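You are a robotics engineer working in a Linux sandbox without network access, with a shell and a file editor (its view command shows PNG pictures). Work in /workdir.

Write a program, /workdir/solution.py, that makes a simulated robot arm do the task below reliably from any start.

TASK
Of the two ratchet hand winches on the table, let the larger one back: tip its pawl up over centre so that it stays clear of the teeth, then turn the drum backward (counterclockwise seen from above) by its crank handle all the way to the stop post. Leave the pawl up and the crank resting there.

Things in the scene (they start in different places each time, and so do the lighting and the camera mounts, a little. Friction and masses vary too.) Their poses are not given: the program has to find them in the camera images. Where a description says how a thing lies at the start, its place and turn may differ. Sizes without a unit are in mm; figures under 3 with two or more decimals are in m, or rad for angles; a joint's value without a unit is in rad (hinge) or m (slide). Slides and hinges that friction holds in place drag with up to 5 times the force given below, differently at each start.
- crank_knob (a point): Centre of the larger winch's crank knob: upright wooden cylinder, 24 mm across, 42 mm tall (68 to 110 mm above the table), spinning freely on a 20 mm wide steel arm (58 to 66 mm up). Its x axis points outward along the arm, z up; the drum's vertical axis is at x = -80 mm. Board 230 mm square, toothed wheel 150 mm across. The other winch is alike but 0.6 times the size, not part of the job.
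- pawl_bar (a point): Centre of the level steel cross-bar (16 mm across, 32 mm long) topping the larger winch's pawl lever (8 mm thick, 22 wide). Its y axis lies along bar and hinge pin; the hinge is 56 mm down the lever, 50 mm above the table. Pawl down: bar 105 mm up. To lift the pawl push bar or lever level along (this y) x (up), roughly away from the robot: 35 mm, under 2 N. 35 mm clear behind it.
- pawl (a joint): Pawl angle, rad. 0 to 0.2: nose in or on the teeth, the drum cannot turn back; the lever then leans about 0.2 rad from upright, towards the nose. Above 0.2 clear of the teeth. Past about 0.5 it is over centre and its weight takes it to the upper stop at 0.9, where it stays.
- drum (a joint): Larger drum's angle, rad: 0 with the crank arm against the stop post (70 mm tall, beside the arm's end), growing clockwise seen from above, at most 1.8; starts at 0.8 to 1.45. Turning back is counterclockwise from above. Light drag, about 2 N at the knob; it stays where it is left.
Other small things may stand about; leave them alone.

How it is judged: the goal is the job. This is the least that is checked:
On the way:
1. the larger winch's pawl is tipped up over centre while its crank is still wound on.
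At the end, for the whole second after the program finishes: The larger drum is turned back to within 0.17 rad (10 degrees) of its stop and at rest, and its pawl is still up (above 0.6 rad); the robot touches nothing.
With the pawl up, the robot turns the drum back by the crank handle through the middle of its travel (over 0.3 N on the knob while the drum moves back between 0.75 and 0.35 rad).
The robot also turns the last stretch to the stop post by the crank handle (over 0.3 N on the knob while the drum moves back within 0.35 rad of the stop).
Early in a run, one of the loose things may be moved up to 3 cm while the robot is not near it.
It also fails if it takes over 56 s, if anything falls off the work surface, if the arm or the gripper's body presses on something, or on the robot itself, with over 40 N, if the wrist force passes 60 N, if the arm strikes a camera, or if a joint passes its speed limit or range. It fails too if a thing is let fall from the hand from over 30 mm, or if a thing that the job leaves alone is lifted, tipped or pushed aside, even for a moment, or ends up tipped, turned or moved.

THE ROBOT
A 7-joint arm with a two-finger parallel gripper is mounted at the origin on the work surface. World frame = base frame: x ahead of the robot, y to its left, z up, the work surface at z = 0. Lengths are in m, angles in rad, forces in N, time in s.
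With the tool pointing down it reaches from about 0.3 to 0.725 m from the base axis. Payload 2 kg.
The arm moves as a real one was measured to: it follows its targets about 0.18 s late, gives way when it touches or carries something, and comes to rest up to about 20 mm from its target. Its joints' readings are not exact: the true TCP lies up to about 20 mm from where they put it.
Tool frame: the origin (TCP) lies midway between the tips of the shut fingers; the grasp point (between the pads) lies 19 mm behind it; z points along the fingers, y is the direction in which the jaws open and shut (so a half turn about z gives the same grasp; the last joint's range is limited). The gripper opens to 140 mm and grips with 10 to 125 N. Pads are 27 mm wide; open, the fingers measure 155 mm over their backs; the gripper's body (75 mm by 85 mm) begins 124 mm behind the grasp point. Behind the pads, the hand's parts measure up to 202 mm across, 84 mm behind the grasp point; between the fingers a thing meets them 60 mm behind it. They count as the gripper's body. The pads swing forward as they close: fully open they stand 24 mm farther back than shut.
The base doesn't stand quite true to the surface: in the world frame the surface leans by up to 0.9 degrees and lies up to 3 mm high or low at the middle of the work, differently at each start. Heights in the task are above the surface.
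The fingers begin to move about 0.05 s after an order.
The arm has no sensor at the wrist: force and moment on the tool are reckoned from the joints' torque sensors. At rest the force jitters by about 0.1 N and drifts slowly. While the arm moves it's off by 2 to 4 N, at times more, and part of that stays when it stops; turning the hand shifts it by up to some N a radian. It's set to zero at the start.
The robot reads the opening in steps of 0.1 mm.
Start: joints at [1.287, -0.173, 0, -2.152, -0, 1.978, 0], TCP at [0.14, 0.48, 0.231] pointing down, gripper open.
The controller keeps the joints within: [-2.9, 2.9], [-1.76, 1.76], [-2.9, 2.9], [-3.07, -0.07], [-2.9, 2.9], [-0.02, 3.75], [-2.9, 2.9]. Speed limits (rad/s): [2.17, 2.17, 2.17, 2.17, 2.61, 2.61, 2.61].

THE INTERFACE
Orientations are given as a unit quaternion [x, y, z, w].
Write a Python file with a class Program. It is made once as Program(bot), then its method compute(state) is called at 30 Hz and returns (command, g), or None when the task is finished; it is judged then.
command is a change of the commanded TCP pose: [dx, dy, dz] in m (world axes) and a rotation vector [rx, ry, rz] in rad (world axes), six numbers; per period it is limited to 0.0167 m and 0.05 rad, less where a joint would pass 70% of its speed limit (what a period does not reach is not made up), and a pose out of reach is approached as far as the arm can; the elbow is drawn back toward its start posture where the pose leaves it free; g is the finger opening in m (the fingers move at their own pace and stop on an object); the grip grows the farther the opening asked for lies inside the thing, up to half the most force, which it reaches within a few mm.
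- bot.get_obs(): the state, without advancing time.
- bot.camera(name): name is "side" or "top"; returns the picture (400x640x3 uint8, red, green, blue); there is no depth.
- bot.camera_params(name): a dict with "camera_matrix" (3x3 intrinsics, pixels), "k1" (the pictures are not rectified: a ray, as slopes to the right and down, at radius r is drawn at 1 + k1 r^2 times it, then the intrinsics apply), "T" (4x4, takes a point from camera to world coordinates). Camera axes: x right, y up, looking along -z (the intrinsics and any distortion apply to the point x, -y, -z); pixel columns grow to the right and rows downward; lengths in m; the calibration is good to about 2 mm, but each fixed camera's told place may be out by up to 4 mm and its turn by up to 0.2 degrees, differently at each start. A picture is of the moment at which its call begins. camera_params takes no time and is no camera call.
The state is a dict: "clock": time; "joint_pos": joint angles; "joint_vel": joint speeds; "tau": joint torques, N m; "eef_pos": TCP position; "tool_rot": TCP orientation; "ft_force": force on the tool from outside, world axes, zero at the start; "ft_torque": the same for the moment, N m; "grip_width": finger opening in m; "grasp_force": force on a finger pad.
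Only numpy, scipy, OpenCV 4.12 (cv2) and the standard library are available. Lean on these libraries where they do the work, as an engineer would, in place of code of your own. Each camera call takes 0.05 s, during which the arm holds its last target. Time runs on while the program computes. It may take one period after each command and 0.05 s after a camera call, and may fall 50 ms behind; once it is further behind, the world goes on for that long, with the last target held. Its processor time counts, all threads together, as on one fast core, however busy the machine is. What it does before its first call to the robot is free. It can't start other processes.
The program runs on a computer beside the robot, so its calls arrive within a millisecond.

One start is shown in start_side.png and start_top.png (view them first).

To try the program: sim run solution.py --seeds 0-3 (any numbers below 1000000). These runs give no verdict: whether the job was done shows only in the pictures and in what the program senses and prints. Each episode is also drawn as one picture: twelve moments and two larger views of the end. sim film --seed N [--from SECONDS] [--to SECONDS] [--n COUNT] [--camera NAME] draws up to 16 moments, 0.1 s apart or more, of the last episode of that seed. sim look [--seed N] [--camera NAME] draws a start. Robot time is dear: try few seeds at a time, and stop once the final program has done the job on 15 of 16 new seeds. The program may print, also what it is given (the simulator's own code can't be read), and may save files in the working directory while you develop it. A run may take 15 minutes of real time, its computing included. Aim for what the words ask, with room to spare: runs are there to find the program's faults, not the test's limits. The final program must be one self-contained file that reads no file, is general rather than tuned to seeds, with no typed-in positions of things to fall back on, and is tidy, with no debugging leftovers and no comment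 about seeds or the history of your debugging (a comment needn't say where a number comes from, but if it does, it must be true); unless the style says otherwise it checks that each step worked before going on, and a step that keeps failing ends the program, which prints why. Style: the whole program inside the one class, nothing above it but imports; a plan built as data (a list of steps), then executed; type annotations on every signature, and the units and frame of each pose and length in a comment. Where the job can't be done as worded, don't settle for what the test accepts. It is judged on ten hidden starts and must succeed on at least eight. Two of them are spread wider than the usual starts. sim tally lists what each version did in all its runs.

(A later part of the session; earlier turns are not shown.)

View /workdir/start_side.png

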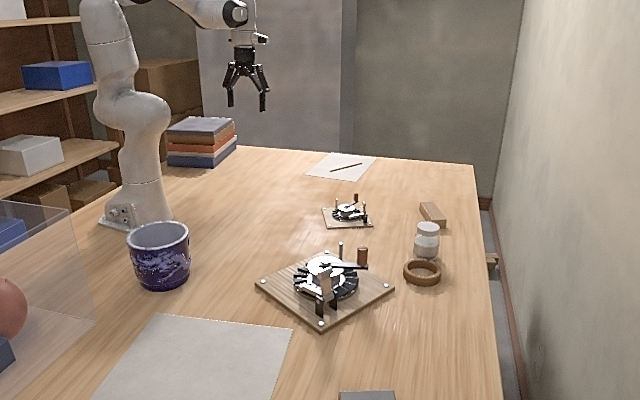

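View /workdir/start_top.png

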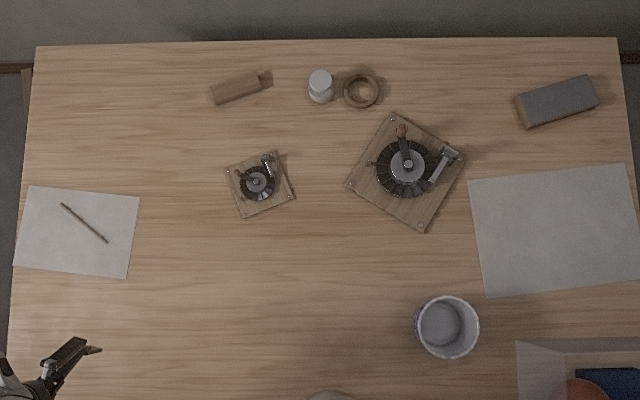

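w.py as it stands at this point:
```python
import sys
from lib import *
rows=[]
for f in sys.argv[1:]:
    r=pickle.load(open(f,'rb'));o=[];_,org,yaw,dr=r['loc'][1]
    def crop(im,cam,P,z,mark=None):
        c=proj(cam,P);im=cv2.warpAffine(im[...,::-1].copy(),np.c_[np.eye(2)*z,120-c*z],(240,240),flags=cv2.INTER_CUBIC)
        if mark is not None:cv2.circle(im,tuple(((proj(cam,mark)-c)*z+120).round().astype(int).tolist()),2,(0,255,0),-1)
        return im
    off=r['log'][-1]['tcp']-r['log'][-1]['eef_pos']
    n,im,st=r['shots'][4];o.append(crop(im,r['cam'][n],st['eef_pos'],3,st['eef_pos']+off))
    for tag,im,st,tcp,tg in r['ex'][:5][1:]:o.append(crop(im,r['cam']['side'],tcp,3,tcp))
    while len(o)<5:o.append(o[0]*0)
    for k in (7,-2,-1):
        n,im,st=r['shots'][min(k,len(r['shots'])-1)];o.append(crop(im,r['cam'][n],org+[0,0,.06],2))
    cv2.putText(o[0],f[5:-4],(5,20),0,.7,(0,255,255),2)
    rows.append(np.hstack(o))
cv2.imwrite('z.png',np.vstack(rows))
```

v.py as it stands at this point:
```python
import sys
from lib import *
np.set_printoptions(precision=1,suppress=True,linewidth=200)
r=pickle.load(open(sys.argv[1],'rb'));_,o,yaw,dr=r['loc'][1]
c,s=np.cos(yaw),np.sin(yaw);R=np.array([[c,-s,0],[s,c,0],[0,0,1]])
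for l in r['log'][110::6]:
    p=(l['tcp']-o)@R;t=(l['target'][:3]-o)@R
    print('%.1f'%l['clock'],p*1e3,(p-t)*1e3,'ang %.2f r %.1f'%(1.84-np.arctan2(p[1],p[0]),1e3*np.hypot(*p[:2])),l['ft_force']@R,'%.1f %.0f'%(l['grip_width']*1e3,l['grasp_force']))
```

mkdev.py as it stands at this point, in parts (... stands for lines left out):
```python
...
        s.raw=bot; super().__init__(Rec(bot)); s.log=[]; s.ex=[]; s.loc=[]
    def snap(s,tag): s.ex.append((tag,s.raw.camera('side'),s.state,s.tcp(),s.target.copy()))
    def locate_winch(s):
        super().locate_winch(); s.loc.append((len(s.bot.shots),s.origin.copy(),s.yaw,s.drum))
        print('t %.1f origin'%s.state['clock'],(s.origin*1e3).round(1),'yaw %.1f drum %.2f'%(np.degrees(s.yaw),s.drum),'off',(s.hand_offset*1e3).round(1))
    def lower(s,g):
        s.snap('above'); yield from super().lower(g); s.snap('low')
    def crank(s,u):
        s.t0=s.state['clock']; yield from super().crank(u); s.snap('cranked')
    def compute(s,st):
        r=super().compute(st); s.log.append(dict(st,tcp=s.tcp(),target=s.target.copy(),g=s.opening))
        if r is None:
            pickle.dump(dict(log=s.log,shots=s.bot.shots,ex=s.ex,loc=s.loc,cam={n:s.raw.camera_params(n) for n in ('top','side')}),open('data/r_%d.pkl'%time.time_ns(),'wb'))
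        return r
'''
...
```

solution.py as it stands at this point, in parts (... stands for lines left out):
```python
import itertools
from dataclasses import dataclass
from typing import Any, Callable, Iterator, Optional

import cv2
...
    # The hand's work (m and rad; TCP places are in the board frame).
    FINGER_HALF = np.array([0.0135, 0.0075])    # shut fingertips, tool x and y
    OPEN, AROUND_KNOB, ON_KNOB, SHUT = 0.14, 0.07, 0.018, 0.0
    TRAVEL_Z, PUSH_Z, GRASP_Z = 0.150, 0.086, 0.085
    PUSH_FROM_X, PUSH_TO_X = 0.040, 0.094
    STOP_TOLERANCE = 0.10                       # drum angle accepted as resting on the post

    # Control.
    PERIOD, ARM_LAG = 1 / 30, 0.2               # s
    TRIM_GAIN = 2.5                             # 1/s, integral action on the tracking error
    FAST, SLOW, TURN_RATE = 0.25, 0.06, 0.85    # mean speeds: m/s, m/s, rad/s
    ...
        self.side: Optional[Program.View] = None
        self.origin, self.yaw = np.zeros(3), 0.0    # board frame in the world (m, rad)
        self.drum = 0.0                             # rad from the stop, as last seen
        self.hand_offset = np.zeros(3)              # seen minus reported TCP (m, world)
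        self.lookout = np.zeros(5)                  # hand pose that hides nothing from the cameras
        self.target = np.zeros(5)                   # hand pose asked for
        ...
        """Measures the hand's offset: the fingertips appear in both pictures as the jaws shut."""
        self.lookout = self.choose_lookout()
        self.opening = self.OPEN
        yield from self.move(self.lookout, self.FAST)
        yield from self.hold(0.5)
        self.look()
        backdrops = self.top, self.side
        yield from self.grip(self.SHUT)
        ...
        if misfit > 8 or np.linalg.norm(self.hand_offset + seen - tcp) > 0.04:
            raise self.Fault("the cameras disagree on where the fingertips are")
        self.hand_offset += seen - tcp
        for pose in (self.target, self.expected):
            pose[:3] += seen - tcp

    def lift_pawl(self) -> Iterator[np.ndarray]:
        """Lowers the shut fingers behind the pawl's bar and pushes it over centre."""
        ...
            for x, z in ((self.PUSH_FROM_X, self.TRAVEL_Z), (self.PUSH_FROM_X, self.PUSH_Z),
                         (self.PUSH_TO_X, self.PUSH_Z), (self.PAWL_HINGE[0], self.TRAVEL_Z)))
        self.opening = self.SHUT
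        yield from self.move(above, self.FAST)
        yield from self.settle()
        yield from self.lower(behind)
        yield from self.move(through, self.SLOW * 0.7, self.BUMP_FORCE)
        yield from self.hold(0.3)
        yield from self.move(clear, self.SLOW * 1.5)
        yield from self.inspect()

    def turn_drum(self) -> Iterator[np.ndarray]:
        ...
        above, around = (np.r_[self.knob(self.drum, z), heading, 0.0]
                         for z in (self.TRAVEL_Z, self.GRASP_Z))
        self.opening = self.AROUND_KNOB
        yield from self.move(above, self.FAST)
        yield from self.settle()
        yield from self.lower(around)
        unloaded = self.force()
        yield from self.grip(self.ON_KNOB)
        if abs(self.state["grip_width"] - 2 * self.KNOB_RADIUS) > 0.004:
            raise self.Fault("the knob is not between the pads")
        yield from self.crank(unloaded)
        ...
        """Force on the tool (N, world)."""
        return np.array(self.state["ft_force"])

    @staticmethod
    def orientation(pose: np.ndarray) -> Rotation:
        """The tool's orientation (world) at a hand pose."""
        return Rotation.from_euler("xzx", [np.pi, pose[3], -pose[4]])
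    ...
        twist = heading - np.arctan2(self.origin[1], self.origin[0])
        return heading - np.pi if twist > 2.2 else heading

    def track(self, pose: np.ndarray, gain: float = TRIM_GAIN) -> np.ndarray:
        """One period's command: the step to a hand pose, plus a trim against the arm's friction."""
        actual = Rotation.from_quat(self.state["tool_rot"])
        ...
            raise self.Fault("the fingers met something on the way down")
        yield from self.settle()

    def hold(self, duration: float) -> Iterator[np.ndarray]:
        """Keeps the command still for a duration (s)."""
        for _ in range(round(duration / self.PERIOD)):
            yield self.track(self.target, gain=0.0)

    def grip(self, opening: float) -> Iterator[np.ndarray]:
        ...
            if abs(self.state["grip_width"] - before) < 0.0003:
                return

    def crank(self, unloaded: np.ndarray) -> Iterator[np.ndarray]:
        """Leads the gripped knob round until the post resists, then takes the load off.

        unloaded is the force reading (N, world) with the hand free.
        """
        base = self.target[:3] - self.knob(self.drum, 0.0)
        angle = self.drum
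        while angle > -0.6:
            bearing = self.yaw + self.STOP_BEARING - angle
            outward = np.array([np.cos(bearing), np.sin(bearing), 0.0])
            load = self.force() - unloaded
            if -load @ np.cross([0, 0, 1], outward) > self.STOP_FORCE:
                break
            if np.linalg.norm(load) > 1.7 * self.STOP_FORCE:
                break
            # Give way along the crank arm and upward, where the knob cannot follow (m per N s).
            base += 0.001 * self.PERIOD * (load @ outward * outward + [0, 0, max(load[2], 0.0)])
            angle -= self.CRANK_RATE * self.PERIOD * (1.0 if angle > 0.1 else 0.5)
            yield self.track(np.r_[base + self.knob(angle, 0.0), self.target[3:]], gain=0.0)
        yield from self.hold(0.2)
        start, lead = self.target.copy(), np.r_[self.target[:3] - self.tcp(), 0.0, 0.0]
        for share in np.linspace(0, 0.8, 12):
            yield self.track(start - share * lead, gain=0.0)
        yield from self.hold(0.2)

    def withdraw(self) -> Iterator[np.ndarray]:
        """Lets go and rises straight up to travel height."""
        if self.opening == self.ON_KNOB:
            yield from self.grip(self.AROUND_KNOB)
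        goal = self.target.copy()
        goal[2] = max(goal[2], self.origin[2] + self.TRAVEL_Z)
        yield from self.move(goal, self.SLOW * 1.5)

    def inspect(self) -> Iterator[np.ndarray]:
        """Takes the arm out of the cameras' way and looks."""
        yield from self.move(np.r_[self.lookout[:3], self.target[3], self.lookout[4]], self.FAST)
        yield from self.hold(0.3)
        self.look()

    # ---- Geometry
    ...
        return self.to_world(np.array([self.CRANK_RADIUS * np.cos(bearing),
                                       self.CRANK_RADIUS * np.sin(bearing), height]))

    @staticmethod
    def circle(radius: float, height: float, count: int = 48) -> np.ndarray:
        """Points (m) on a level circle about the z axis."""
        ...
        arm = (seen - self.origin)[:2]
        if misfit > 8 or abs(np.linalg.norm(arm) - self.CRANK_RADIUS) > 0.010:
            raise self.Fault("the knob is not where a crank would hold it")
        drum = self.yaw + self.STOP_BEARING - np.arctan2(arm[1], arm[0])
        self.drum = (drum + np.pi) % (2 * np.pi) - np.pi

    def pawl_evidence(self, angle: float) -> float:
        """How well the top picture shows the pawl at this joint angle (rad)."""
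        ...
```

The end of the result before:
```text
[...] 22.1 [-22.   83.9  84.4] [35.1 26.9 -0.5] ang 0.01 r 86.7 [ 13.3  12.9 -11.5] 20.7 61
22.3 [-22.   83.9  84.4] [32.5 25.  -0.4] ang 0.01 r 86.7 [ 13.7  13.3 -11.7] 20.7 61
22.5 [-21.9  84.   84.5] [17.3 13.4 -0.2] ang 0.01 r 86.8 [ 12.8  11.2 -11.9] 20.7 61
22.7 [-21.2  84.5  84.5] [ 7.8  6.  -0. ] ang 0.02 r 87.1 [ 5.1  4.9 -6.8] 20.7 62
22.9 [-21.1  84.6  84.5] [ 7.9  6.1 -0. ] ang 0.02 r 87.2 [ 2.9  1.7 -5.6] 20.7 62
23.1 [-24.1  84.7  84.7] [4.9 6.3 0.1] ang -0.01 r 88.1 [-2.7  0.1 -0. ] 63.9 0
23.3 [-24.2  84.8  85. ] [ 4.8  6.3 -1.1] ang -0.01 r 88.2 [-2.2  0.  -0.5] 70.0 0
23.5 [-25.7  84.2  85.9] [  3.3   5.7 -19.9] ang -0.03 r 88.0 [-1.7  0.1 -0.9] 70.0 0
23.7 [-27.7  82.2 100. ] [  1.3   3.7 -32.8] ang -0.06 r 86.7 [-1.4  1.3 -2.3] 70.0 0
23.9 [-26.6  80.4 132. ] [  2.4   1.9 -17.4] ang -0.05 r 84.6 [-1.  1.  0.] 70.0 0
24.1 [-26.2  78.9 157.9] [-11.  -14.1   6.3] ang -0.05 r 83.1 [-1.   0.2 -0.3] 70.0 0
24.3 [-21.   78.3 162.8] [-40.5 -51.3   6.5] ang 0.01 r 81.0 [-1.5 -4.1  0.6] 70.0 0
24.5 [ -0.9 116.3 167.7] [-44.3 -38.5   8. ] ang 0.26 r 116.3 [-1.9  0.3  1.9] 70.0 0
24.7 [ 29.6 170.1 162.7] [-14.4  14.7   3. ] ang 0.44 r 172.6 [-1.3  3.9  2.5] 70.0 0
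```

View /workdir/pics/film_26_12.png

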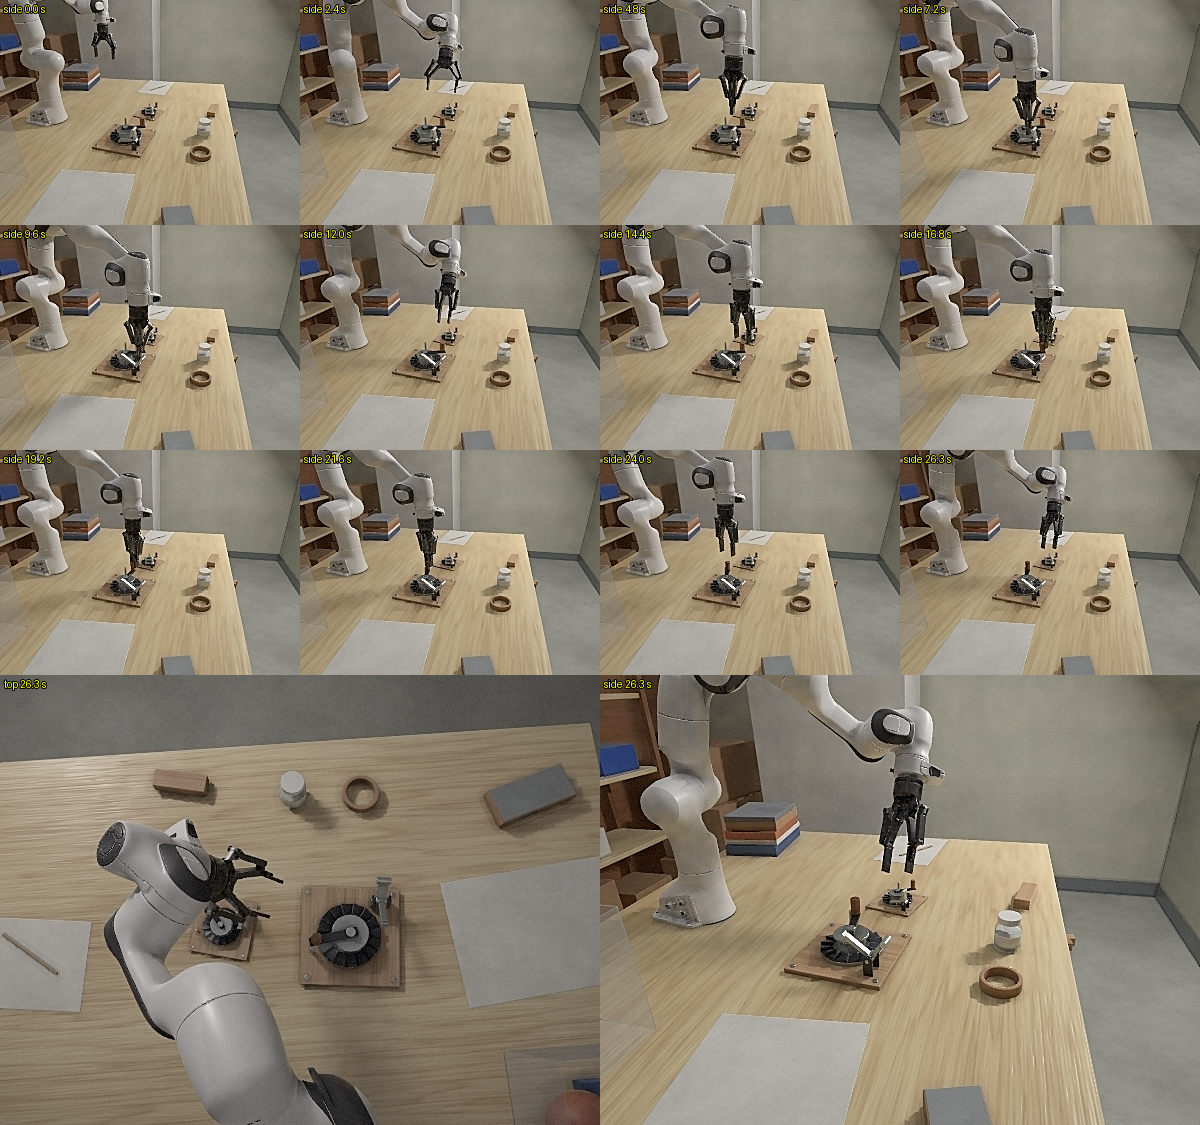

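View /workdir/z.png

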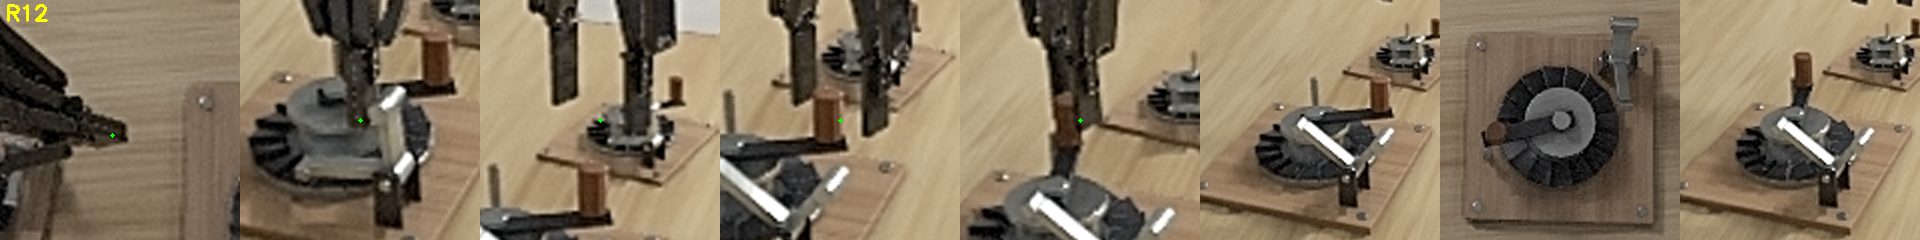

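```bash
cd /workdir; python3 - <<'E'
import re
s=open('solution.py').read()
a=s.index("    def track(self");b=s.index("    def hold(self")
s=s[:a]+'''    def command(self, pose: np.ndarray, trim: Optional[np.ndarray] = None) -> np.ndarray:
        """One period's command: the step to a hand pose.

        trim (3x3, world) picks the directions in which the error left by the arm's friction is
        integrated away; without it the step is sent open loop.
        """
        step = np.r_[pose[:3] - self.target[:3],
                     (self.orientation(pose) * self.orientation(self.target).inv()).as_rotvec()]
        self.target = pose.copy()
        if trim is not None:
            turn = self.orientation(pose) * Rotation.from_quat(self.state["tool_rot"]).inv()
            step += self.TRIM_GAIN * self.PERIOD * np.r_[trim @ (pose[:3] - self.tcp()), turn.as_rotvec()]
        return step

    def path(self, goal: np.ndarray, speed: float) -> np.ndarray:
        """Hand poses, one a period, easing straight to a goal at a mean speed (m/s)."""
        way = goal - self.target
        duration = max(np.linalg.norm(way[:3]) / speed, np.linalg.norm(way[3:]) / self.TURN_RATE, 0.3)
        share = np.linspace(0, 1, int(duration / self.PERIOD) + 1)[1:, None]
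        return self.target + way * share ** 2 * (3 - 2 * share)

    def travel(self, goal: np.ndarray, speed: float = FAST) -> Iterator[np.ndarray]:
        """Goes through free space to a hand pose (speed in m/s) and lets the arm catch up."""
        for pose in self.path(goal, speed):
            yield self.command(pose)
        yield from self.hold(0.4)

    def creep(self, goal: np.ndarray) -> Generator[np.ndarray, None, bool]:
        """Goes slowly and exactly to a hand pose. Returns False if a touch stopped it."""
        unloaded, way = self.force(), goal[:3] - self.target[:3]
        across = np.eye(3) - np.outer(way, way) / max(way @ way, 1e-9)
        legs = [(pose, across) for pose in self.path(goal, self.SLOW)] + [(goal, across)] * 6
        ending = [(goal, np.eye(3))] * round(1.5 / self.PERIOD)
        for index, (pose, trim) in enumerate(legs * bool(way.any()) + ending):
            if np.linalg.norm(self.force() - unloaded) > self.BUMP_FORCE:
                yield self.command(np.r_[self.tcp(), self.target[3:]])
                return False
            if np.linalg.norm(goal[:3] - self.tcp()) < 0.002 and np.array_equal(self.target, goal):
                break
            yield self.command(pose, trim)
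        if np.linalg.norm(goal[:3] - self.tcp()) > 0.008:
            raise self.Fault("the arm does not reach its target")
        return True

    def lower(self, goal: np.ndarray) -> Iterator[np.ndarray]:
        """Centres the hand where it is, then descends to a hand pose; nothing should be in the way."""
        if not ((yield from self.creep(self.target)) and (yield from self.creep(goal))):
            raise self.Fault("the fingers met something on the way down")

'''+s[b:]
s=s.replace("for index, (pose, trim) in enumerate(legs * bool(way.any()) + ending):","for pose, trim in (legs if way.any() else []) + ending:")
s=s.replace("yield self.track(self.target, gain=0.0)","yield self.command(self.target)")
a=s.index("    def crank(self");b=s.index("    def withdraw(self")
s=s[:a]+'''    def crank(self, unloaded: np.ndarray) -> Iterator[np.ndarray]:
        """Leads the gripped knob round until the post resists, then takes the load off.

        unloaded is the force reading (N, world) with the hand free.
        """
        to_knob = self.knob(self.drum, 0.0) - self.origin - self.tcp()
        drag = 0.0
        for _ in range(round(10 / self.PERIOD)):
            arm = self.tcp() + to_knob
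            outward = np.r_[arm[:2], 0.0] / np.linalg.norm(arm[:2])
            back = np.cross([0, 0, 1], outward)
            load = self.force() - unloaded
            resistance = -load @ back
            near_post = self.drum_angle(arm) < 0.2
            if not near_post:
                drag += 0.05 * (resistance - drag)
            elif resistance > drag + self.POST_FORCE:
                break
            if np.linalg.norm(load) > self.JAM_FORCE:
                break
            # Keep the lead on the crank's tangent, and give way where the knob cannot follow.
            lead = self.target[:3] - self.tcp()
            velocity = (self.CRANK_SPEED * (0.5 if near_post else 1.0) * back
                        + self.GIVE * (load + resistance * back))
            yield self.command(self.target + np.r_[velocity * self.PERIOD, 0.0, 0.0])
        yield from self.hold(0.2)
        lead = np.r_[self.target[:3] - self.tcp(), 0.0, 0.0]
        yield from self.travel(self.target - 0.75 * lead, 2 * self.SLOW)

'''.replace('''            # Keep the lead on the crank's tangent, and give way where the knob cannot follow.
            lead = self.target[:3] - self.tcp()
''','''            # Drive along the crank's tangent and give way where the knob cannot follow.
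''')+s[b:]
s=s.replace("yield from self.move(goal, self.SLOW * 1.5)","yield from self.travel(goal, 2 * self.SLOW)")
s=s.replace("""        yield from self.move(np.r_[self.lookout[:3], self.target[3], self.lookout[4]], self.FAST)
        yield from self.hold(0.3)
""","""        yield from self.travel(np.r_[self.lookout[:3], self.target[3], self.lookout[4]])
""")
s=s.replace("""        yield from self.move(self.lookout, self.FAST)
        yield from self.hold(0.5)
""","""        yield from self.travel(self.lookout)
        yield from self.hold(0.3)
""")
s=s.replace("""        yield from self.move(above, self.FAST)
        yield from self.settle()
""","""        yield from self.travel(above)
""")
s=s.replace("""        yield from self.move(through, self.SLOW * 0.7, self.BUMP_FORCE)
        yield from self.hold(0.3)
        yield from self.move(clear, self.SLOW * 1.5)
""","""        yield from self.creep(through)
        yield from self.travel(clear, 2 * self.SLOW)
""")
s=s.replace("""        for pose in (self.target, self.expected):
            pose[:3] += seen - tcp
""","""        self.target[:3] += seen - tcp
""")
s=re.sub(r" *self.expected.*\n","",s)
s=s.replace("""        drum = self.yaw + self.STOP_BEARING - np.arctan2(arm[1], arm[0])
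        self.drum = (drum + np.pi) % (2 * np.pi) - np.pi
""","""        self.drum = self.drum_angle(arm)
        self.side_shift = pixels[1] - side.project(seen)
""")
s=s.replace("""    @staticmethod
    def circle(""",'''    def drum_angle(self, arm: np.ndarray) -> float:
        """The drum's angle (rad) when its crank points along arm (world axes)."""
        angle = self.yaw + self.STOP_BEARING - np.arctan2(arm[1], arm[0])
        return (angle + np.pi) % (2 * np.pi) - np.pi

    @staticmethod
    def circle(''')
s=s.replace("        self.hand_offset = np.zeros(3) ","        self.side_shift = np.zeros(2)               # side camera's error at the winch (pixels)\n        self.hand_offset = np.zeros(3) ")
a=s.index("    PERIOD, ARM_LAG");b=s.index("    LAST_TRY")
s=s[:a]+'''    PERIOD = 1 / 30                             # s
    TRIM_GAIN = 2.0                             # 1/s, integral action on the tracking error
    FAST, SLOW, CRANK_SPEED = 0.20, 0.035, 0.035    # m/s
    TURN_RATE = 0.7                             # rad/s
    GIVE = 0.002                                # m/s per N across the crank's path
    BUMP_FORCE, POST_FORCE, JAM_FORCE = 9.0, 7.0, 28.0    # N
'''+s[b:]
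s=s.replace("0.150, 0.086, 0.085","0.150, 0.090, 0.085").replace("0.040, 0.094","0.036, 0.091").replace("self.KNOB_RADIUS) > 0.004","self.KNOB_RADIUS) > 0.007").replace("Callable, Iterator","Callable, Generator, Iterator")
open('solution.py','w').write(s)
s=open('mkdev.py').read()
s=s.replace("s.snap('above'); yield","yield from s.hold(0.1); s.snap('above'); yield").replace("s.yaw,s.drum))\n","s.yaw,s.drum)); s.ss=getattr(s,'ss',[])+[s.side_shift.copy()]\n").replace("loc=s.loc,","loc=s.loc,ss=s.ss,")
open('mkdev.py','w').write(s)
E
cat > go.sh <<'E'
#!/bin/bash
# go.sh first last [extra]
python3 mkdev.py $3; sim run dev.py --seeds $1-$2; i=$1; for f in $(ls data/r_*); do mv $f data/R$i.pkl; i=$((i+1)); done
E
chmod +x go.sh; ./go.sh 0 3; python3 w.py data/R{0,1,2,3}.pkl; python3 v.py data/R1.pkl
```

View /workdir/z.png

```text
seed 0: ran (32.08 s, 0.17 s of it while the program computed)
  peaks (forces smoothed over 0.04 s; joint_speed as a share of its limit): {'wrist_N': 15.65, 'joint_speed': 0.3}
  printed:
    t 0.1 origin [605.7 188.1   4.8] yaw -30.0 drum 1.44 off [0. 0. 0.]
    t 3.7 origin [605.7 188.1   4.8] yaw -30.0 drum 1.44 off [-7.3  3.8 -2.8]
    t 14.4 origin [605.8 188.2   4.4] yaw -30.5 drum 1.44 off [-7.3  3.8 -2.8]
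    t 30.6 origin [604.8 186.5   8.3] yaw -30.0 drum -0.01 off [-7.3  3.8 -2.8]
    Done: pawl up, drum seen -0.01 rad from its stop.
seed 1: ran (30.87 s, 0.06 s of it while the program computed)
  peaks (forces smoothed over 0.04 s; joint_speed as a share of its limit): {'wrist_N': 11.36, 'joint_speed': 0.58}
  printed:
    t 0.1 origin [447.6 -62.2  -4.9] yaw 36.5 drum 0.82 off [0. 0. 0.]
    t 4.5 origin [447.6 -62.2  -4.7] yaw 36.5 drum 0.83 off [-12.3  11.9 -10.5]
    t 17.2 origin [447.7 -62.3  -5.4] yaw 36.5 drum 0.83 off [-12.3  11.9 -10.5]
    t 29.4 origin [446.7 -62.3  -5.6] yaw 36.5 drum 0.02 off [-12.3  11.9 -10.5]
    Done: pawl up, drum seen 0.02 rad from its stop.
seed 2: ran (28.96 s, 0.11 s of it while the program computed)
  peaks (forces smoothed over 0.04 s; joint_speed as a share of its limit): {'wrist_N': 14.01, 'joint_speed': 0.52}
  printed:
    t 0.1 origin [440.2  49.   -1.2] yaw -46.0 drum 1.27 off [0. 0. 0.]
    t 4.2 origin [439.2  49.1  -1.3] yaw -46.5 drum 1.24 off [-5.9  5.9 -6.1]
    t 13.8 origin [ 4.4e+02  4.9e+01 -4.0e-01] yaw -46.5 drum 1.25 off [-5.9  5.9 -6.1]
    t 27.5 origin [439.9  48.    0.9] yaw -46.0 drum -0.01 off [-5.9  5.9 -6.1]
    Done: pawl up, drum seen -0.01 rad from its stop.
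seed 3: ran (34.73 s, 0.05 s of it while the program computed)
  peaks (forces smoothed over 0.04 s; joint_speed as a share of its limit): {'wrist_N': 13.61, 'joint_speed': 0.66}
  printed:
    t 0.1 origin [ 410.9 -145.    -8.9] yaw 25.0 drum 0.87 off [0. 0. 0.]
    t 4.7 origin [ 410.9 -145.    -8.4] yaw 24.5 drum 0.86 off [-8.2  3.2 -8.4]
    t 17.1 origin [ 410.9 -145.    -8.8] yaw 24.5 drum 0.86 off [-8.2  3.2 -8.4]
    t 33.3 origin [ 409.9 -143.    -8.9] yaw 24.5 drum -0.02 off [-8.2  3.2 -8.4]
    Done: pawl up, drum seen -0.02 rad from its stop.
seed 0 drawn, picture: /workdir/pics/film_30_0.png
seed 1 drawn, picture: /workdir/pics/film_30_1.png
seed 2 drawn, picture: /workdir/pics/film_30_2.png
seed 3 drawn, picture: /workdir/pics/film_30_3.png
4 run
4.1 [-190.2   72.1  151. ] [-22.   14.4  -5.6] ang -0.94 r 203.4 [-3.   0.  -2.1] 0.0 0
4.3 [-174.3   64.4  151. ] [-45.   31.1  -4.3] ang -0.95 r 185.8 [-2.9  1.2 -2.2] 0.0 0
4.5 [-129.5   41.3  150.9] [-49.6  38.8  -2.9] ang -0.99 r 135.9 [-1.9  0.9 -0.5] 0.0 0
4.7 [-75.5   7.6 149.8] [-45.8  36.5  -2.4] ang -1.20 r 75.8 [-2.5  1.3 -1.2] 0.0 0
4.9 [-25.6 -28.8 149.1] [-37.3  26.   -1.7] ang 4.14 r 38.6 [-1.1 -0.  -1.8] 0.0 0
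5.1 [ 12.3 -59.8 149.6] [-22.    9.2  -0.5] ang 3.21 r 61.0 [ 1.1 -1.4  0. ] 0.0 0
5.3 [ 31.8 -78.8 149.9] [-4.2 -8.8 -0.1] ang 3.03 r 85.0 [ 0.6 -1.3 -0.4] 0.0 0
5.5 [ 33.6 -80.6 149.7] [ -2.4 -10.6  -0.3] ang 3.02 r 87.3 [-0.1  0.1 -0.9] 0.0 0
5.7 [ 30.1 -76.1 149.1] [-5.9 -6.1 -0.9] ang 3.03 r 81.8 [ 0.1 -0.3 -1.1] 0.0 0
5.9 [ 30.4 -75.2 148.7] [-5.6 -5.2 -1.3] ang 3.03 r 81.1 [ 0.7 -0.5 -1.3] 0.0 0
6.1 [ 32.5 -73.6 148.9] [-3.5 -3.6 -1.1] ang 3.00 r 80.4 [-0.2  0.4 -2.1] 0.0 0
6.3 [ 33.6 -71.7 149. ] [-2.4 -1.7 -1. ] ang 2.97 r 79.2 [ 0.   0.6 -1.8] 0.0 0
6.5 [ 33.9 -70.3 149. ] [-2.1 -0.3 -1. ] ang 2.96 r 78.1 [ 0.3  0.3 -1.4] 0.0 0
6.7 [ 34.  -69.4 149. ] [-2.   0.6 -1. ] ang 2.96 r 77.2 [-0.   0.9 -1.3] 0.0 0
6.9 [ 34.  -68.5 149.4] [-2.   1.5 -0.6] ang 2.95 r 76.5 [-0.8  0.9 -1.2] 0.0 0
7.1 [ 34.6 -68.4 149.8] [-1.4  1.6 -0.2] ang 2.94 r 76.6 [-1.3  0.7 -1. ] 0.0 0
7.3 [ 35.3 -69.  149.9] [-0.7  1.   1.5] ang 2.94 r 77.5 [-0.6  0.9 -1.6] 0.0 0
7.5 [ 35.8 -69.5 149.6] [-0.2  0.5  6.7] ang 2.94 r 78.2 [-0.   1.2 -1.3] 0.0 0
7.7 [ 37.  -69.2 146.3] [ 1.   0.8 11.8] ang 2.92 r 78.4 [ 0.1  2.  -1.6] 0.0 0
7.9 [ 38.8 -68.  138.9] [ 2.8  2.  14.5] ang 2.89 r 78.3 [ 1.   1.6 -1.1] 0.0 0
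8.1 [ 39.9 -67.2 128.8] [ 3.9  2.8 14.9] ang 2.87 r 78.2 [0.3 1.7 0.2] 0.0 0
8.3 [ 39.2 -67.9 117.7] [ 3.2  2.1 13.7] ang 2.89 r 78.4 [-0.1 -0.9  1.8] 0.0 0
8.5 [ 37.8 -69.  107.7] [ 1.8  1.  11.7] ang 2.91 r 78.7 [ 0.3 -0.   0.3] 0.0 0
8.7 [ 36.6 -69.9  99.6] [0.6 0.1 8.6] ang 2.93 r 78.9 [-0.  -0.   0.2] 0.0 0
8.9 [ 35.9 -70.3  94.3] [-0.1 -0.3  4.3] ang 2.94 r 78.9 [-0.   0.5  0.1] 0.0 0
9.1 [ 35.7 -70.3  92.8] [-0.3 -0.3  2.8] ang 2.94 r 78.9 [-0.5 -0.9  0.1] 0.0 0
9.3 [ 35.9 -70.1  92.8] [-0.1 -0.1  2.8] ang 2.94 r 78.8 [-0.5 -0.8  0.5] 0.0 0
9.5 [ 35.9 -70.1  92.3] [-0.1 -0.1  2.3] ang 2.94 r 78.7 [-0.  -0.8 -0. ] 0.0 0
9.8 [ 35.9 -70.1  91. ] [-1.9 -0.1  1. ] ang 2.94 r 78.8 [ 0.1 -1.7  0.1] 0.0 0
10.0 [ 36.5 -70.6  90.2] [-7.1 -0.6  0.2] ang 2.93 r 79.5 [ 0.2 -2.1  1. ] 0.0 0
10.2 [ 39.  -72.8  88.9] [-13.4  -2.8  -1.1] ang 2.92 r 82.6 [ 0.2 -0.2  0.3] 0.0 0
10.4 [ 45.7 -73.7  88.8] [-17.   -3.7  -1.2] ang 2.86 r 86.7 [-0.4 -0.4  0.3] 0.0 0
10.6 [ 57.3 -70.9  89.4] [-15.7  -0.9  -0.6] ang 2.73 r 91.1 [-0.9  0.2 -0.2] 0.0 0
10.8 [ 70.  -67.6  88.7] [-12.1   2.4  -1.3] ang 2.61 r 97.3 [-1.5 -0.2  0.8] -0.0 0
11.0 [ 80.3 -67.5  88. ] [-8.2  2.5 -2. ] ang 2.54 r 104.9 [-0.6  0.8 -1.2] -0.0 0
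11.2 [ 88.6 -68.2  88.4] [-2.4  1.8 -1.6] ang 2.50 r 111.8 [-0.9 -0.7 -1.9] -0.0 0
11.4 [ 92.9 -68.6  88.9] [ 2.6  1.4 -4.9] ang 2.48 r 115.5 [-1.8 -1.2 -2. ] -0.0 0
11.6 [ 93.2 -67.8  91.1] [  5.8   2.2 -18.7] ang 2.47 r 115.2 [-1.2 -0.3 -2.6] -0.0 0
11.8 [ 93.1 -64.9 100.5] [  9.4   5.1 -29.7] ang 2.45 r 113.5 [ 0.3  0.2 -2.2] -0.0 0
12.0 [ 91.1 -63.2 119.4] [ 10.4   6.8 -26.8] ang 2.45 r 110.8 [ 1.   0.4 -2.1] -0.0 0
12.2 [ 88.  -62.8 139.1] [  8.    7.2 -10.9] ang 2.46 r 108.1 [-0.1  0.1 -1.9] -0.0 0
12.4 [ 86.6 -62.9 146.5] [ 6.6  7.1 -3.5] ang 2.47 r 107.0 [-1.8  0.8 -0.1] -0.0 0
12.6 [ 86.4 -63.1 146.5] [ 8.   6.1 -3.6] ang 2.47 r 107.0 [-1.3  1.2 -0.7] -0.0 0
12.8 [ 85.5 -62.2 146.4] [28.1 -4.4 -4.5] ang 2.47 r 105.8 [-0.4  1.5 -0.7] -0.0 0
13.0 [ 73.7 -51.2 145.9] [ 55.7 -14.7  -6.5] ang 2.45 r 89.7 [ 3.4 -1.5 -0.1] 0.0 0
13.2 [ 36.8 -25.5 146.1] [ 68.7 -15.9  -8.2] ang 2.44 r 44.8 [ 0.4 -0.2 -0.5] 0.0 0
13.4 [-18.5   5.7 149. ] [ 65.9 -13.1  -7.3] ang -1.00 r 19.3 [-0.5  0.9 -1.3] -0.0 0
13.6 [-76.5  33.5 152.4] [ 55.1 -10.8  -5.8] ang -0.89 r 83.6 [ 1.5 -0.6 -0.7] -0.0 0
13.8 [-128.9   54.2  152.5] [36.9 -8.6 -7. ] ang -0.90 r 139.8 [-0.1  1.2 -1. ] -0.0 0
14.0 [-167.    66.4  155.8] [11.9 -3.5 -4.2] ang -0.92 r 179.7 [-2.9 -0.3  0.1] -0.0 0
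14.2 [-182.2   73.4  159. ] [-3.3  3.5 -1. ] ang -0.92 r 196.5 [-1.3  0.5 -0.8] -0.0 0
14.4 [-179.8   73.4  158.1] [-0.9  3.5 -1.9] ang -0.91 r 194.2 [-0.6 -0.2 -1.1] -0.0 0
14.7 [-176.3   72.3  157.6] [-14.3   5.   -1.7] ang -0.91 r 190.6 [-0.9 -0.2 -1.6] 26.5 0
14.9 [-162.6   67.   158.9] [-43.4   6.3   1.3] ang -0.91 r 175.9 [-0.6  0.1 -1.3] 69.8 0
15.1 [-123.6   55.   160.2] [-61.1   3.1   5. ] ang -0.88 r 135.3 [-1.2 -0.8 -0. ] 70.0 0
15.3 [-67.2  43.  158.5] [-63.4   0.    5.7] ang -0.73 r 79.7 [ 0.5  0.2 -1.5] 70.0 0
15.5 [ -8.9  30.2 155.9] [-53.9  -5.2   5.1] ang -0.02 r 31.5 [-0.3 -1.4 -0.7] 70.0 0
15.7 [ 42.2  24.  152.9] [-29.7  -7.3   3.2] ang 1.32 r 48.5 [ 2.2  0.9 -1.3] 70.0 0
15.9 [ 75.9  24.  148.6] [ 2. -7. -1.] ang 1.53 r 79.6 [ 0.8 -0.3 -0.6] 70.0 0
16.1 [ 82.9  27.2 146.2] [ 9.1 -3.8 -3.4] ang 1.52 r 87.3 [ 0.6  0.9 -0.8] 70.0 0
16.3 [ 81.7  30.1 147.7] [ 7.8 -0.9 -1.9] ang 1.49 r 87.1 [ 0.7  0.5 -0.3] 70.0 0
16.5 [ 81.   31.  148.4] [ 7.2  0.1 -1.3] ang 1.47 r 86.8 [ 0.7 -0.1 -0.7] 70.0 0
16.7 [ 79.7  32.  148.2] [ 5.8  1.  -1.4] ang 1.46 r 85.9 [ 0.3  0.3 -1.1] 70.0 0
16.9 [ 78.5  32.9 148.1] [ 4.7  1.9 -1.5] ang 1.44 r 85.1 [ 1.5  0.1 -1.2] 70.0 0
17.1 [ 78.2  33.1 148. ] [ 4.3  2.1 -1.6] ang 1.44 r 84.9 [ 1.5 -0.1 -0.7] 70.0 0
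17.3 [ 78.   33.2 147.9] [ 4.2  2.2 -1.7] ang 1.44 r 84.8 [ 1.6 -0.4 -1.1] 70.0 0
17.5 [ 77.6  33.7 147.9] [ 3.7  2.7 -1.8] ang 1.43 r 84.5 [ 1.9 -1.7 -1.6] 70.0 0
17.7 [ 76.9  34.2 148.3] [ 3.1  3.2 -1.3] ang 1.42 r 84.2 [ 1.1 -1.5 -2.5] 70.0 0
17.9 [ 76.3  34.4 149.6] [2.5 3.4 1. ] ang 1.42 r 83.7 [ 1.1 -0.8 -2.4] 70.0 0
18.1 [ 74.8  33.3 149.5] [1.  2.3 5.5] ang 1.42 r 81.9 [ 1.9  0.3 -1.2] 70.0 0
18.3 [ 71.6  30.5 145.8] [-2.2 -0.5  9.5] ang 1.44 r 77.9 [ 2.9 -1.4 -1.1] 70.0 0
18.5 [ 67.5  26.8 139.3] [-6.3 -4.2 12.5] ang 1.46 r 72.7 [ 2.8 -0.7  1.2] 70.0 0
18.7 [ 67.1  26.6 131.3] [-6.7 -4.4 15. ] ang 1.46 r 72.2 [ 0.8 -0.9 -0.8] 70.0 0
18.9 [ 68.   27.6 122.2] [-5.9 -3.4 16.3] ang 1.45 r 73.3 [ 3.5 -0.4 -0.3] 70.0 0
19.1 [ 68.2  28.  113.6] [-5.6 -3.  17.1] ang 1.45 r 73.7 [ 2.8  0.1 -0.1] 70.0 0
19.3 [ 69.   28.8 105. ] [-4.9 -2.2 15.7] ang 1.44 r 74.8 [ 1.2 -0.2 -1. ] 70.0 0
19.5 [70.3 29.9 97.1] [-3.6 -1.1 11.9] ang 1.44 r 76.4 [ 1.9  0.5 -0.6] 70.0 0
19.7 [71.3 30.3 91.9] [-2.5 -0.6  7.3] ang 1.44 r 77.5 [1.8 1.3 0.9] 70.0 0
19.9 [71.9 30.2 90.8] [-1.9 -0.8  6.1] ang 1.44 r 78.0 [1.6 1.1 0.9] 70.0 0
20.1 [72.5 30.2 90.6] [-1.4 -0.7  5.9] ang 1.44 r 78.5 [1.2 1.5 1.1] 70.0 0
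20.3 [73.  30.5 88.6] [-0.8 -0.5  3.9] ang 1.44 r 79.1 [1.7 0.9 0.6] 70.0 0
20.6 [73.4 30.6 85.4] [-0.4 -0.4  0.8] ang 1.45 r 79.6 [ 2.9  0.7 -0. ] 70.0 0
20.8 [73.5 30.6 84.7] [-0.3 -0.4  0. ] ang 1.45 r 79.6 [ 4.5 -0.2  1.1] 26.9 5
21.0 [75.4 30.3 85.1] [ 2.9 -2.6  0. ] ang 1.46 r 81.2 [-0.2 -2.4  3.1] 21.0 61
21.2 [75.3 30.4 85.1] [ 6.9 -8.4 -1.4] ang 1.46 r 81.2 [ 0.6 -3.5  3.7] 21.0 61
21.4 [75.1 30.6 85.1] [ 10.6 -14.2  -3.2] ang 1.45 r 81.1 [ 1.9 -4.6  4.7] 21.0 61
21.6 [75.  30.9 85.2] [ 14.2 -19.9  -4.6] ang 1.45 r 81.1 [ 3.  -5.8  2.6] 21.0 61
21.8 [74.  32.3 85.4] [ 16.1 -24.9  -4.2] ang 1.43 r 80.7 [ 6.6 -3.7 -2.2] 21.0 61
22.0 [71.4 37.4 85.5] [ 16.7 -25.9  -3.9] ang 1.36 r 80.7 [ 4.2 -6.  -0.2] 21.0 61
22.2 [67.1 44.5 85.6] [ 16.9 -24.3  -3.9] ang 1.25 r 80.5 [ 4.4 -6.8 -0.2] 21.0 61
22.4 [62.7 50.1 85.6] [ 17.9 -23.4  -3.7] ang 1.17 r 80.2 [ 3.7 -5.7  0. ] 21.0 61
22.6 [58.3 54.8 85.7] [ 19.1 -23.1  -3.7] ang 1.09 r 80.0 [ 5.3 -6.2 -0.2] 21.0 61
22.8 [53.7 59.1 85.7] [ 20.6 -22.4  -3.5] ang 1.01 r 79.8 [ 5.6 -6.6 -0.2] 21.0 61
23.0 [48.9 63.  85.7] [ 22.4 -21.6  -4.2] ang 0.93 r 79.7 [ 5.3 -7.7  2.3] 21.0 61
23.2 [44.2 66.2 85.7] [ 25.  -20.1  -5.4] ang 0.86 r 79.6 [ 4.9 -9.3  1.9] 21.0 61
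23.4 [39.7 68.9 85.7] [ 28.  -18.2  -6.3] ang 0.79 r 79.5 [ 4.2 -9.3  1.8] 21.0 61
23.6 [35.1 71.2 85.8] [ 31.2 -16.2  -6.9] ang 0.73 r 79.4 [ 6.1 -9.2  0.6] 21.0 61
23.8 [28.8 73.6 85.8] [ 32.4 -13.8  -6.8] ang 0.64 r 79.0 [ 7.  -7.9 -1. ] 21.0 61
24.0 [21.5 75.8 85.8] [ 32.5 -11.6  -6.2] ang 0.55 r 78.8 [ 6.8 -6.2 -2.8] 21.0 61
24.2 [15.5 77.2 85.7] [33.7 -9.7 -5.1] ang 0.47 r 78.7 [ 9.  -5.5 -1.9] 21.0 61
24.4 [ 9.4 78.1 85.7] [34.8 -7.8 -4.8] ang 0.39 r 78.7 [10.6 -5.5 -0. ] 21.0 61
24.6 [ 3.1 78.5 85.7] [35.6 -5.5 -4.8] ang 0.31 r 78.6 [ 8.6 -3.5 -0.3] 21.0 61
24.8 [-3.3 78.5 85.7] [35.6 -3.6 -4.8] ang 0.23 r 78.6 [ 6.9 -3.3 -0.5] 21.0 61
25.0 [-9.4 78.  85.7] [32.8 -2.  -4.5] ang 0.15 r 78.5 [ 8.2 -3.3 -1.4] 21.0 61
25.2 [-13.2  77.4  85.7] [32.2 -0.3 -3.9] ang 0.10 r 78.5 [ 8.8 -2.3 -2. ] 21.0 61
25.4 [-16.1  76.8  85.7] [32.3  1.3 -3.4] ang 0.06 r 78.4 [ 9.1 -1.6 -1.5] 21.0 61
25.6 [-19.2  76.   85.7] [32.3  2.7 -3.1] ang 0.02 r 78.4 [ 9.2 -1.4 -0.6] 21.0 61
25.8 [-19.6  76.   85.7] [34.9  5.  -2.9] ang 0.02 r 78.5 [11.1 -0.4  0.1] 21.0 61
26.0 [-19.7  76.1  85.8] [37.9  7.  -2.9] ang 0.02 r 78.6 [12.4  0.4 -0. ] 21.0 61
26.2 [-19.8  76.1  85.8] [40.8  8.9 -2.9] ang 0.01 r 78.7 [13.9  1.1 -0.4] 21.0 61
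26.4 [-20.   76.1  85.8] [43.8 10.8 -2.5] ang 0.01 r 78.7 [15.   1.4 -1.2] 21.0 61
26.6 [-20.1  76.2  85.9] [46.8 12.8 -2. ] ang 0.01 r 78.8 [16.   1.7 -1.4] 21.0 61
26.8 [-20.2  76.2  85.9] [47.2 13.2 -1.9] ang 0.01 r 78.8 [17.3  2.1 -2.1] 21.0 61
27.0 [-20.2  76.2  85.9] [38.  10.6 -1.5] ang 0.01 r 78.9 [17.4  2.  -2.3] 21.0 61
27.2 [-19.9  76.1  86. ] [18.4  4.9 -0.6] ang 0.01 r 78.6 [14.2  3.7 -3.6] 21.0 61
27.4 [-19.2  76.2  86. ] [12.9  3.3 -0.3] ang 0.02 r 78.6 [ 7.6  0.8 -0.6] 20.8 61
27.6 [-19.   76.1  86. ] [13.   3.2 -0.4] ang 0.02 r 78.4 [5.9 0.4 0.8] 20.8 61
27.8 [-19.   76.1  85.9] [13.   3.2 -0.4] ang 0.02 r 78.4 [5.7 0.2 0.5] 20.8 61
28.0 [-21.2  74.2  84. ] [10.8  1.3 -2.3] ang -0.01 r 77.2 [ 1.4 -0.9  0.1] 64.0 0
28.2 [-21.8  74.3  84. ] [10.2  1.4 -3.4] ang -0.02 r 77.4 [ 1.4 -0.8  0. ] 70.0 0
28.4 [-21.9  74.1  84. ] [ 10.2   1.2 -15.7] ang -0.02 r 77.3 [ 1.5 -0.6 -0.1] 70.0 0
28.6 [-21.2  74.9  89.9] [ 10.8   1.9 -29.9] ang -0.01 r 77.8 [ 2.3  0.3 -1.9] 70.0 0
28.8 [-19.8  76.4 107.4] [ 12.2   3.5 -31.7] ang 0.02 r 78.9 [-0.1  0.8 -2.1] 70.0 0
29.0 [-19.5  76.7 129.5] [ 12.6   3.8 -19.8] ang 0.02 r 79.1 [ 1.7  0.4 -0.4] 70.0 0
29.2 [-19.5  76.8 143.1] [12.6  3.9 -6.5] ang 0.02 r 79.2 [ 1.6 -1.1 -0.9] 70.0 0
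29.4 [-19.6  76.7 144.3] [12.4  3.7 -5.3] ang 0.02 r 79.1 [ 2.1 -0.7 -2. ] 70.0 0
29.6 [-19.8  76.6 144.3] [31.5  4.  -6.7] ang 0.02 r 79.1 [ 2.6 -0.7 -2.2] 70.0 0
29.8 [-34.3  80.3 143.7] [ 71.2   8.8 -11.1] ang -0.13 r 87.3 [ 3.9  0.1 -0.4] 70.0 0
30.0 [-86.6  87.9 145.8] [ 73.   17.6 -12.8] ang -0.51 r 123.4 [ 4.7 -0.4 -0.8] 70.0 0
30.2 [-153.6   91.9  151.7] [25.3 22.  -8.3] ang -0.76 r 179.0 [-0.8  1.9 -1.3] 70.0 0
30.4 [-182.5   90.5  155.2] [-3.5 20.6 -4.8] ang -0.84 r 203.7 [ 1.7  1.  -1.6] 70.0 0
30.6 [-176.9   85.9  154.8] [ 2.1 16.  -5.2] ang -0.85 r 196.6 [ 2.4  0.3 -1.3] 70.0 0
```

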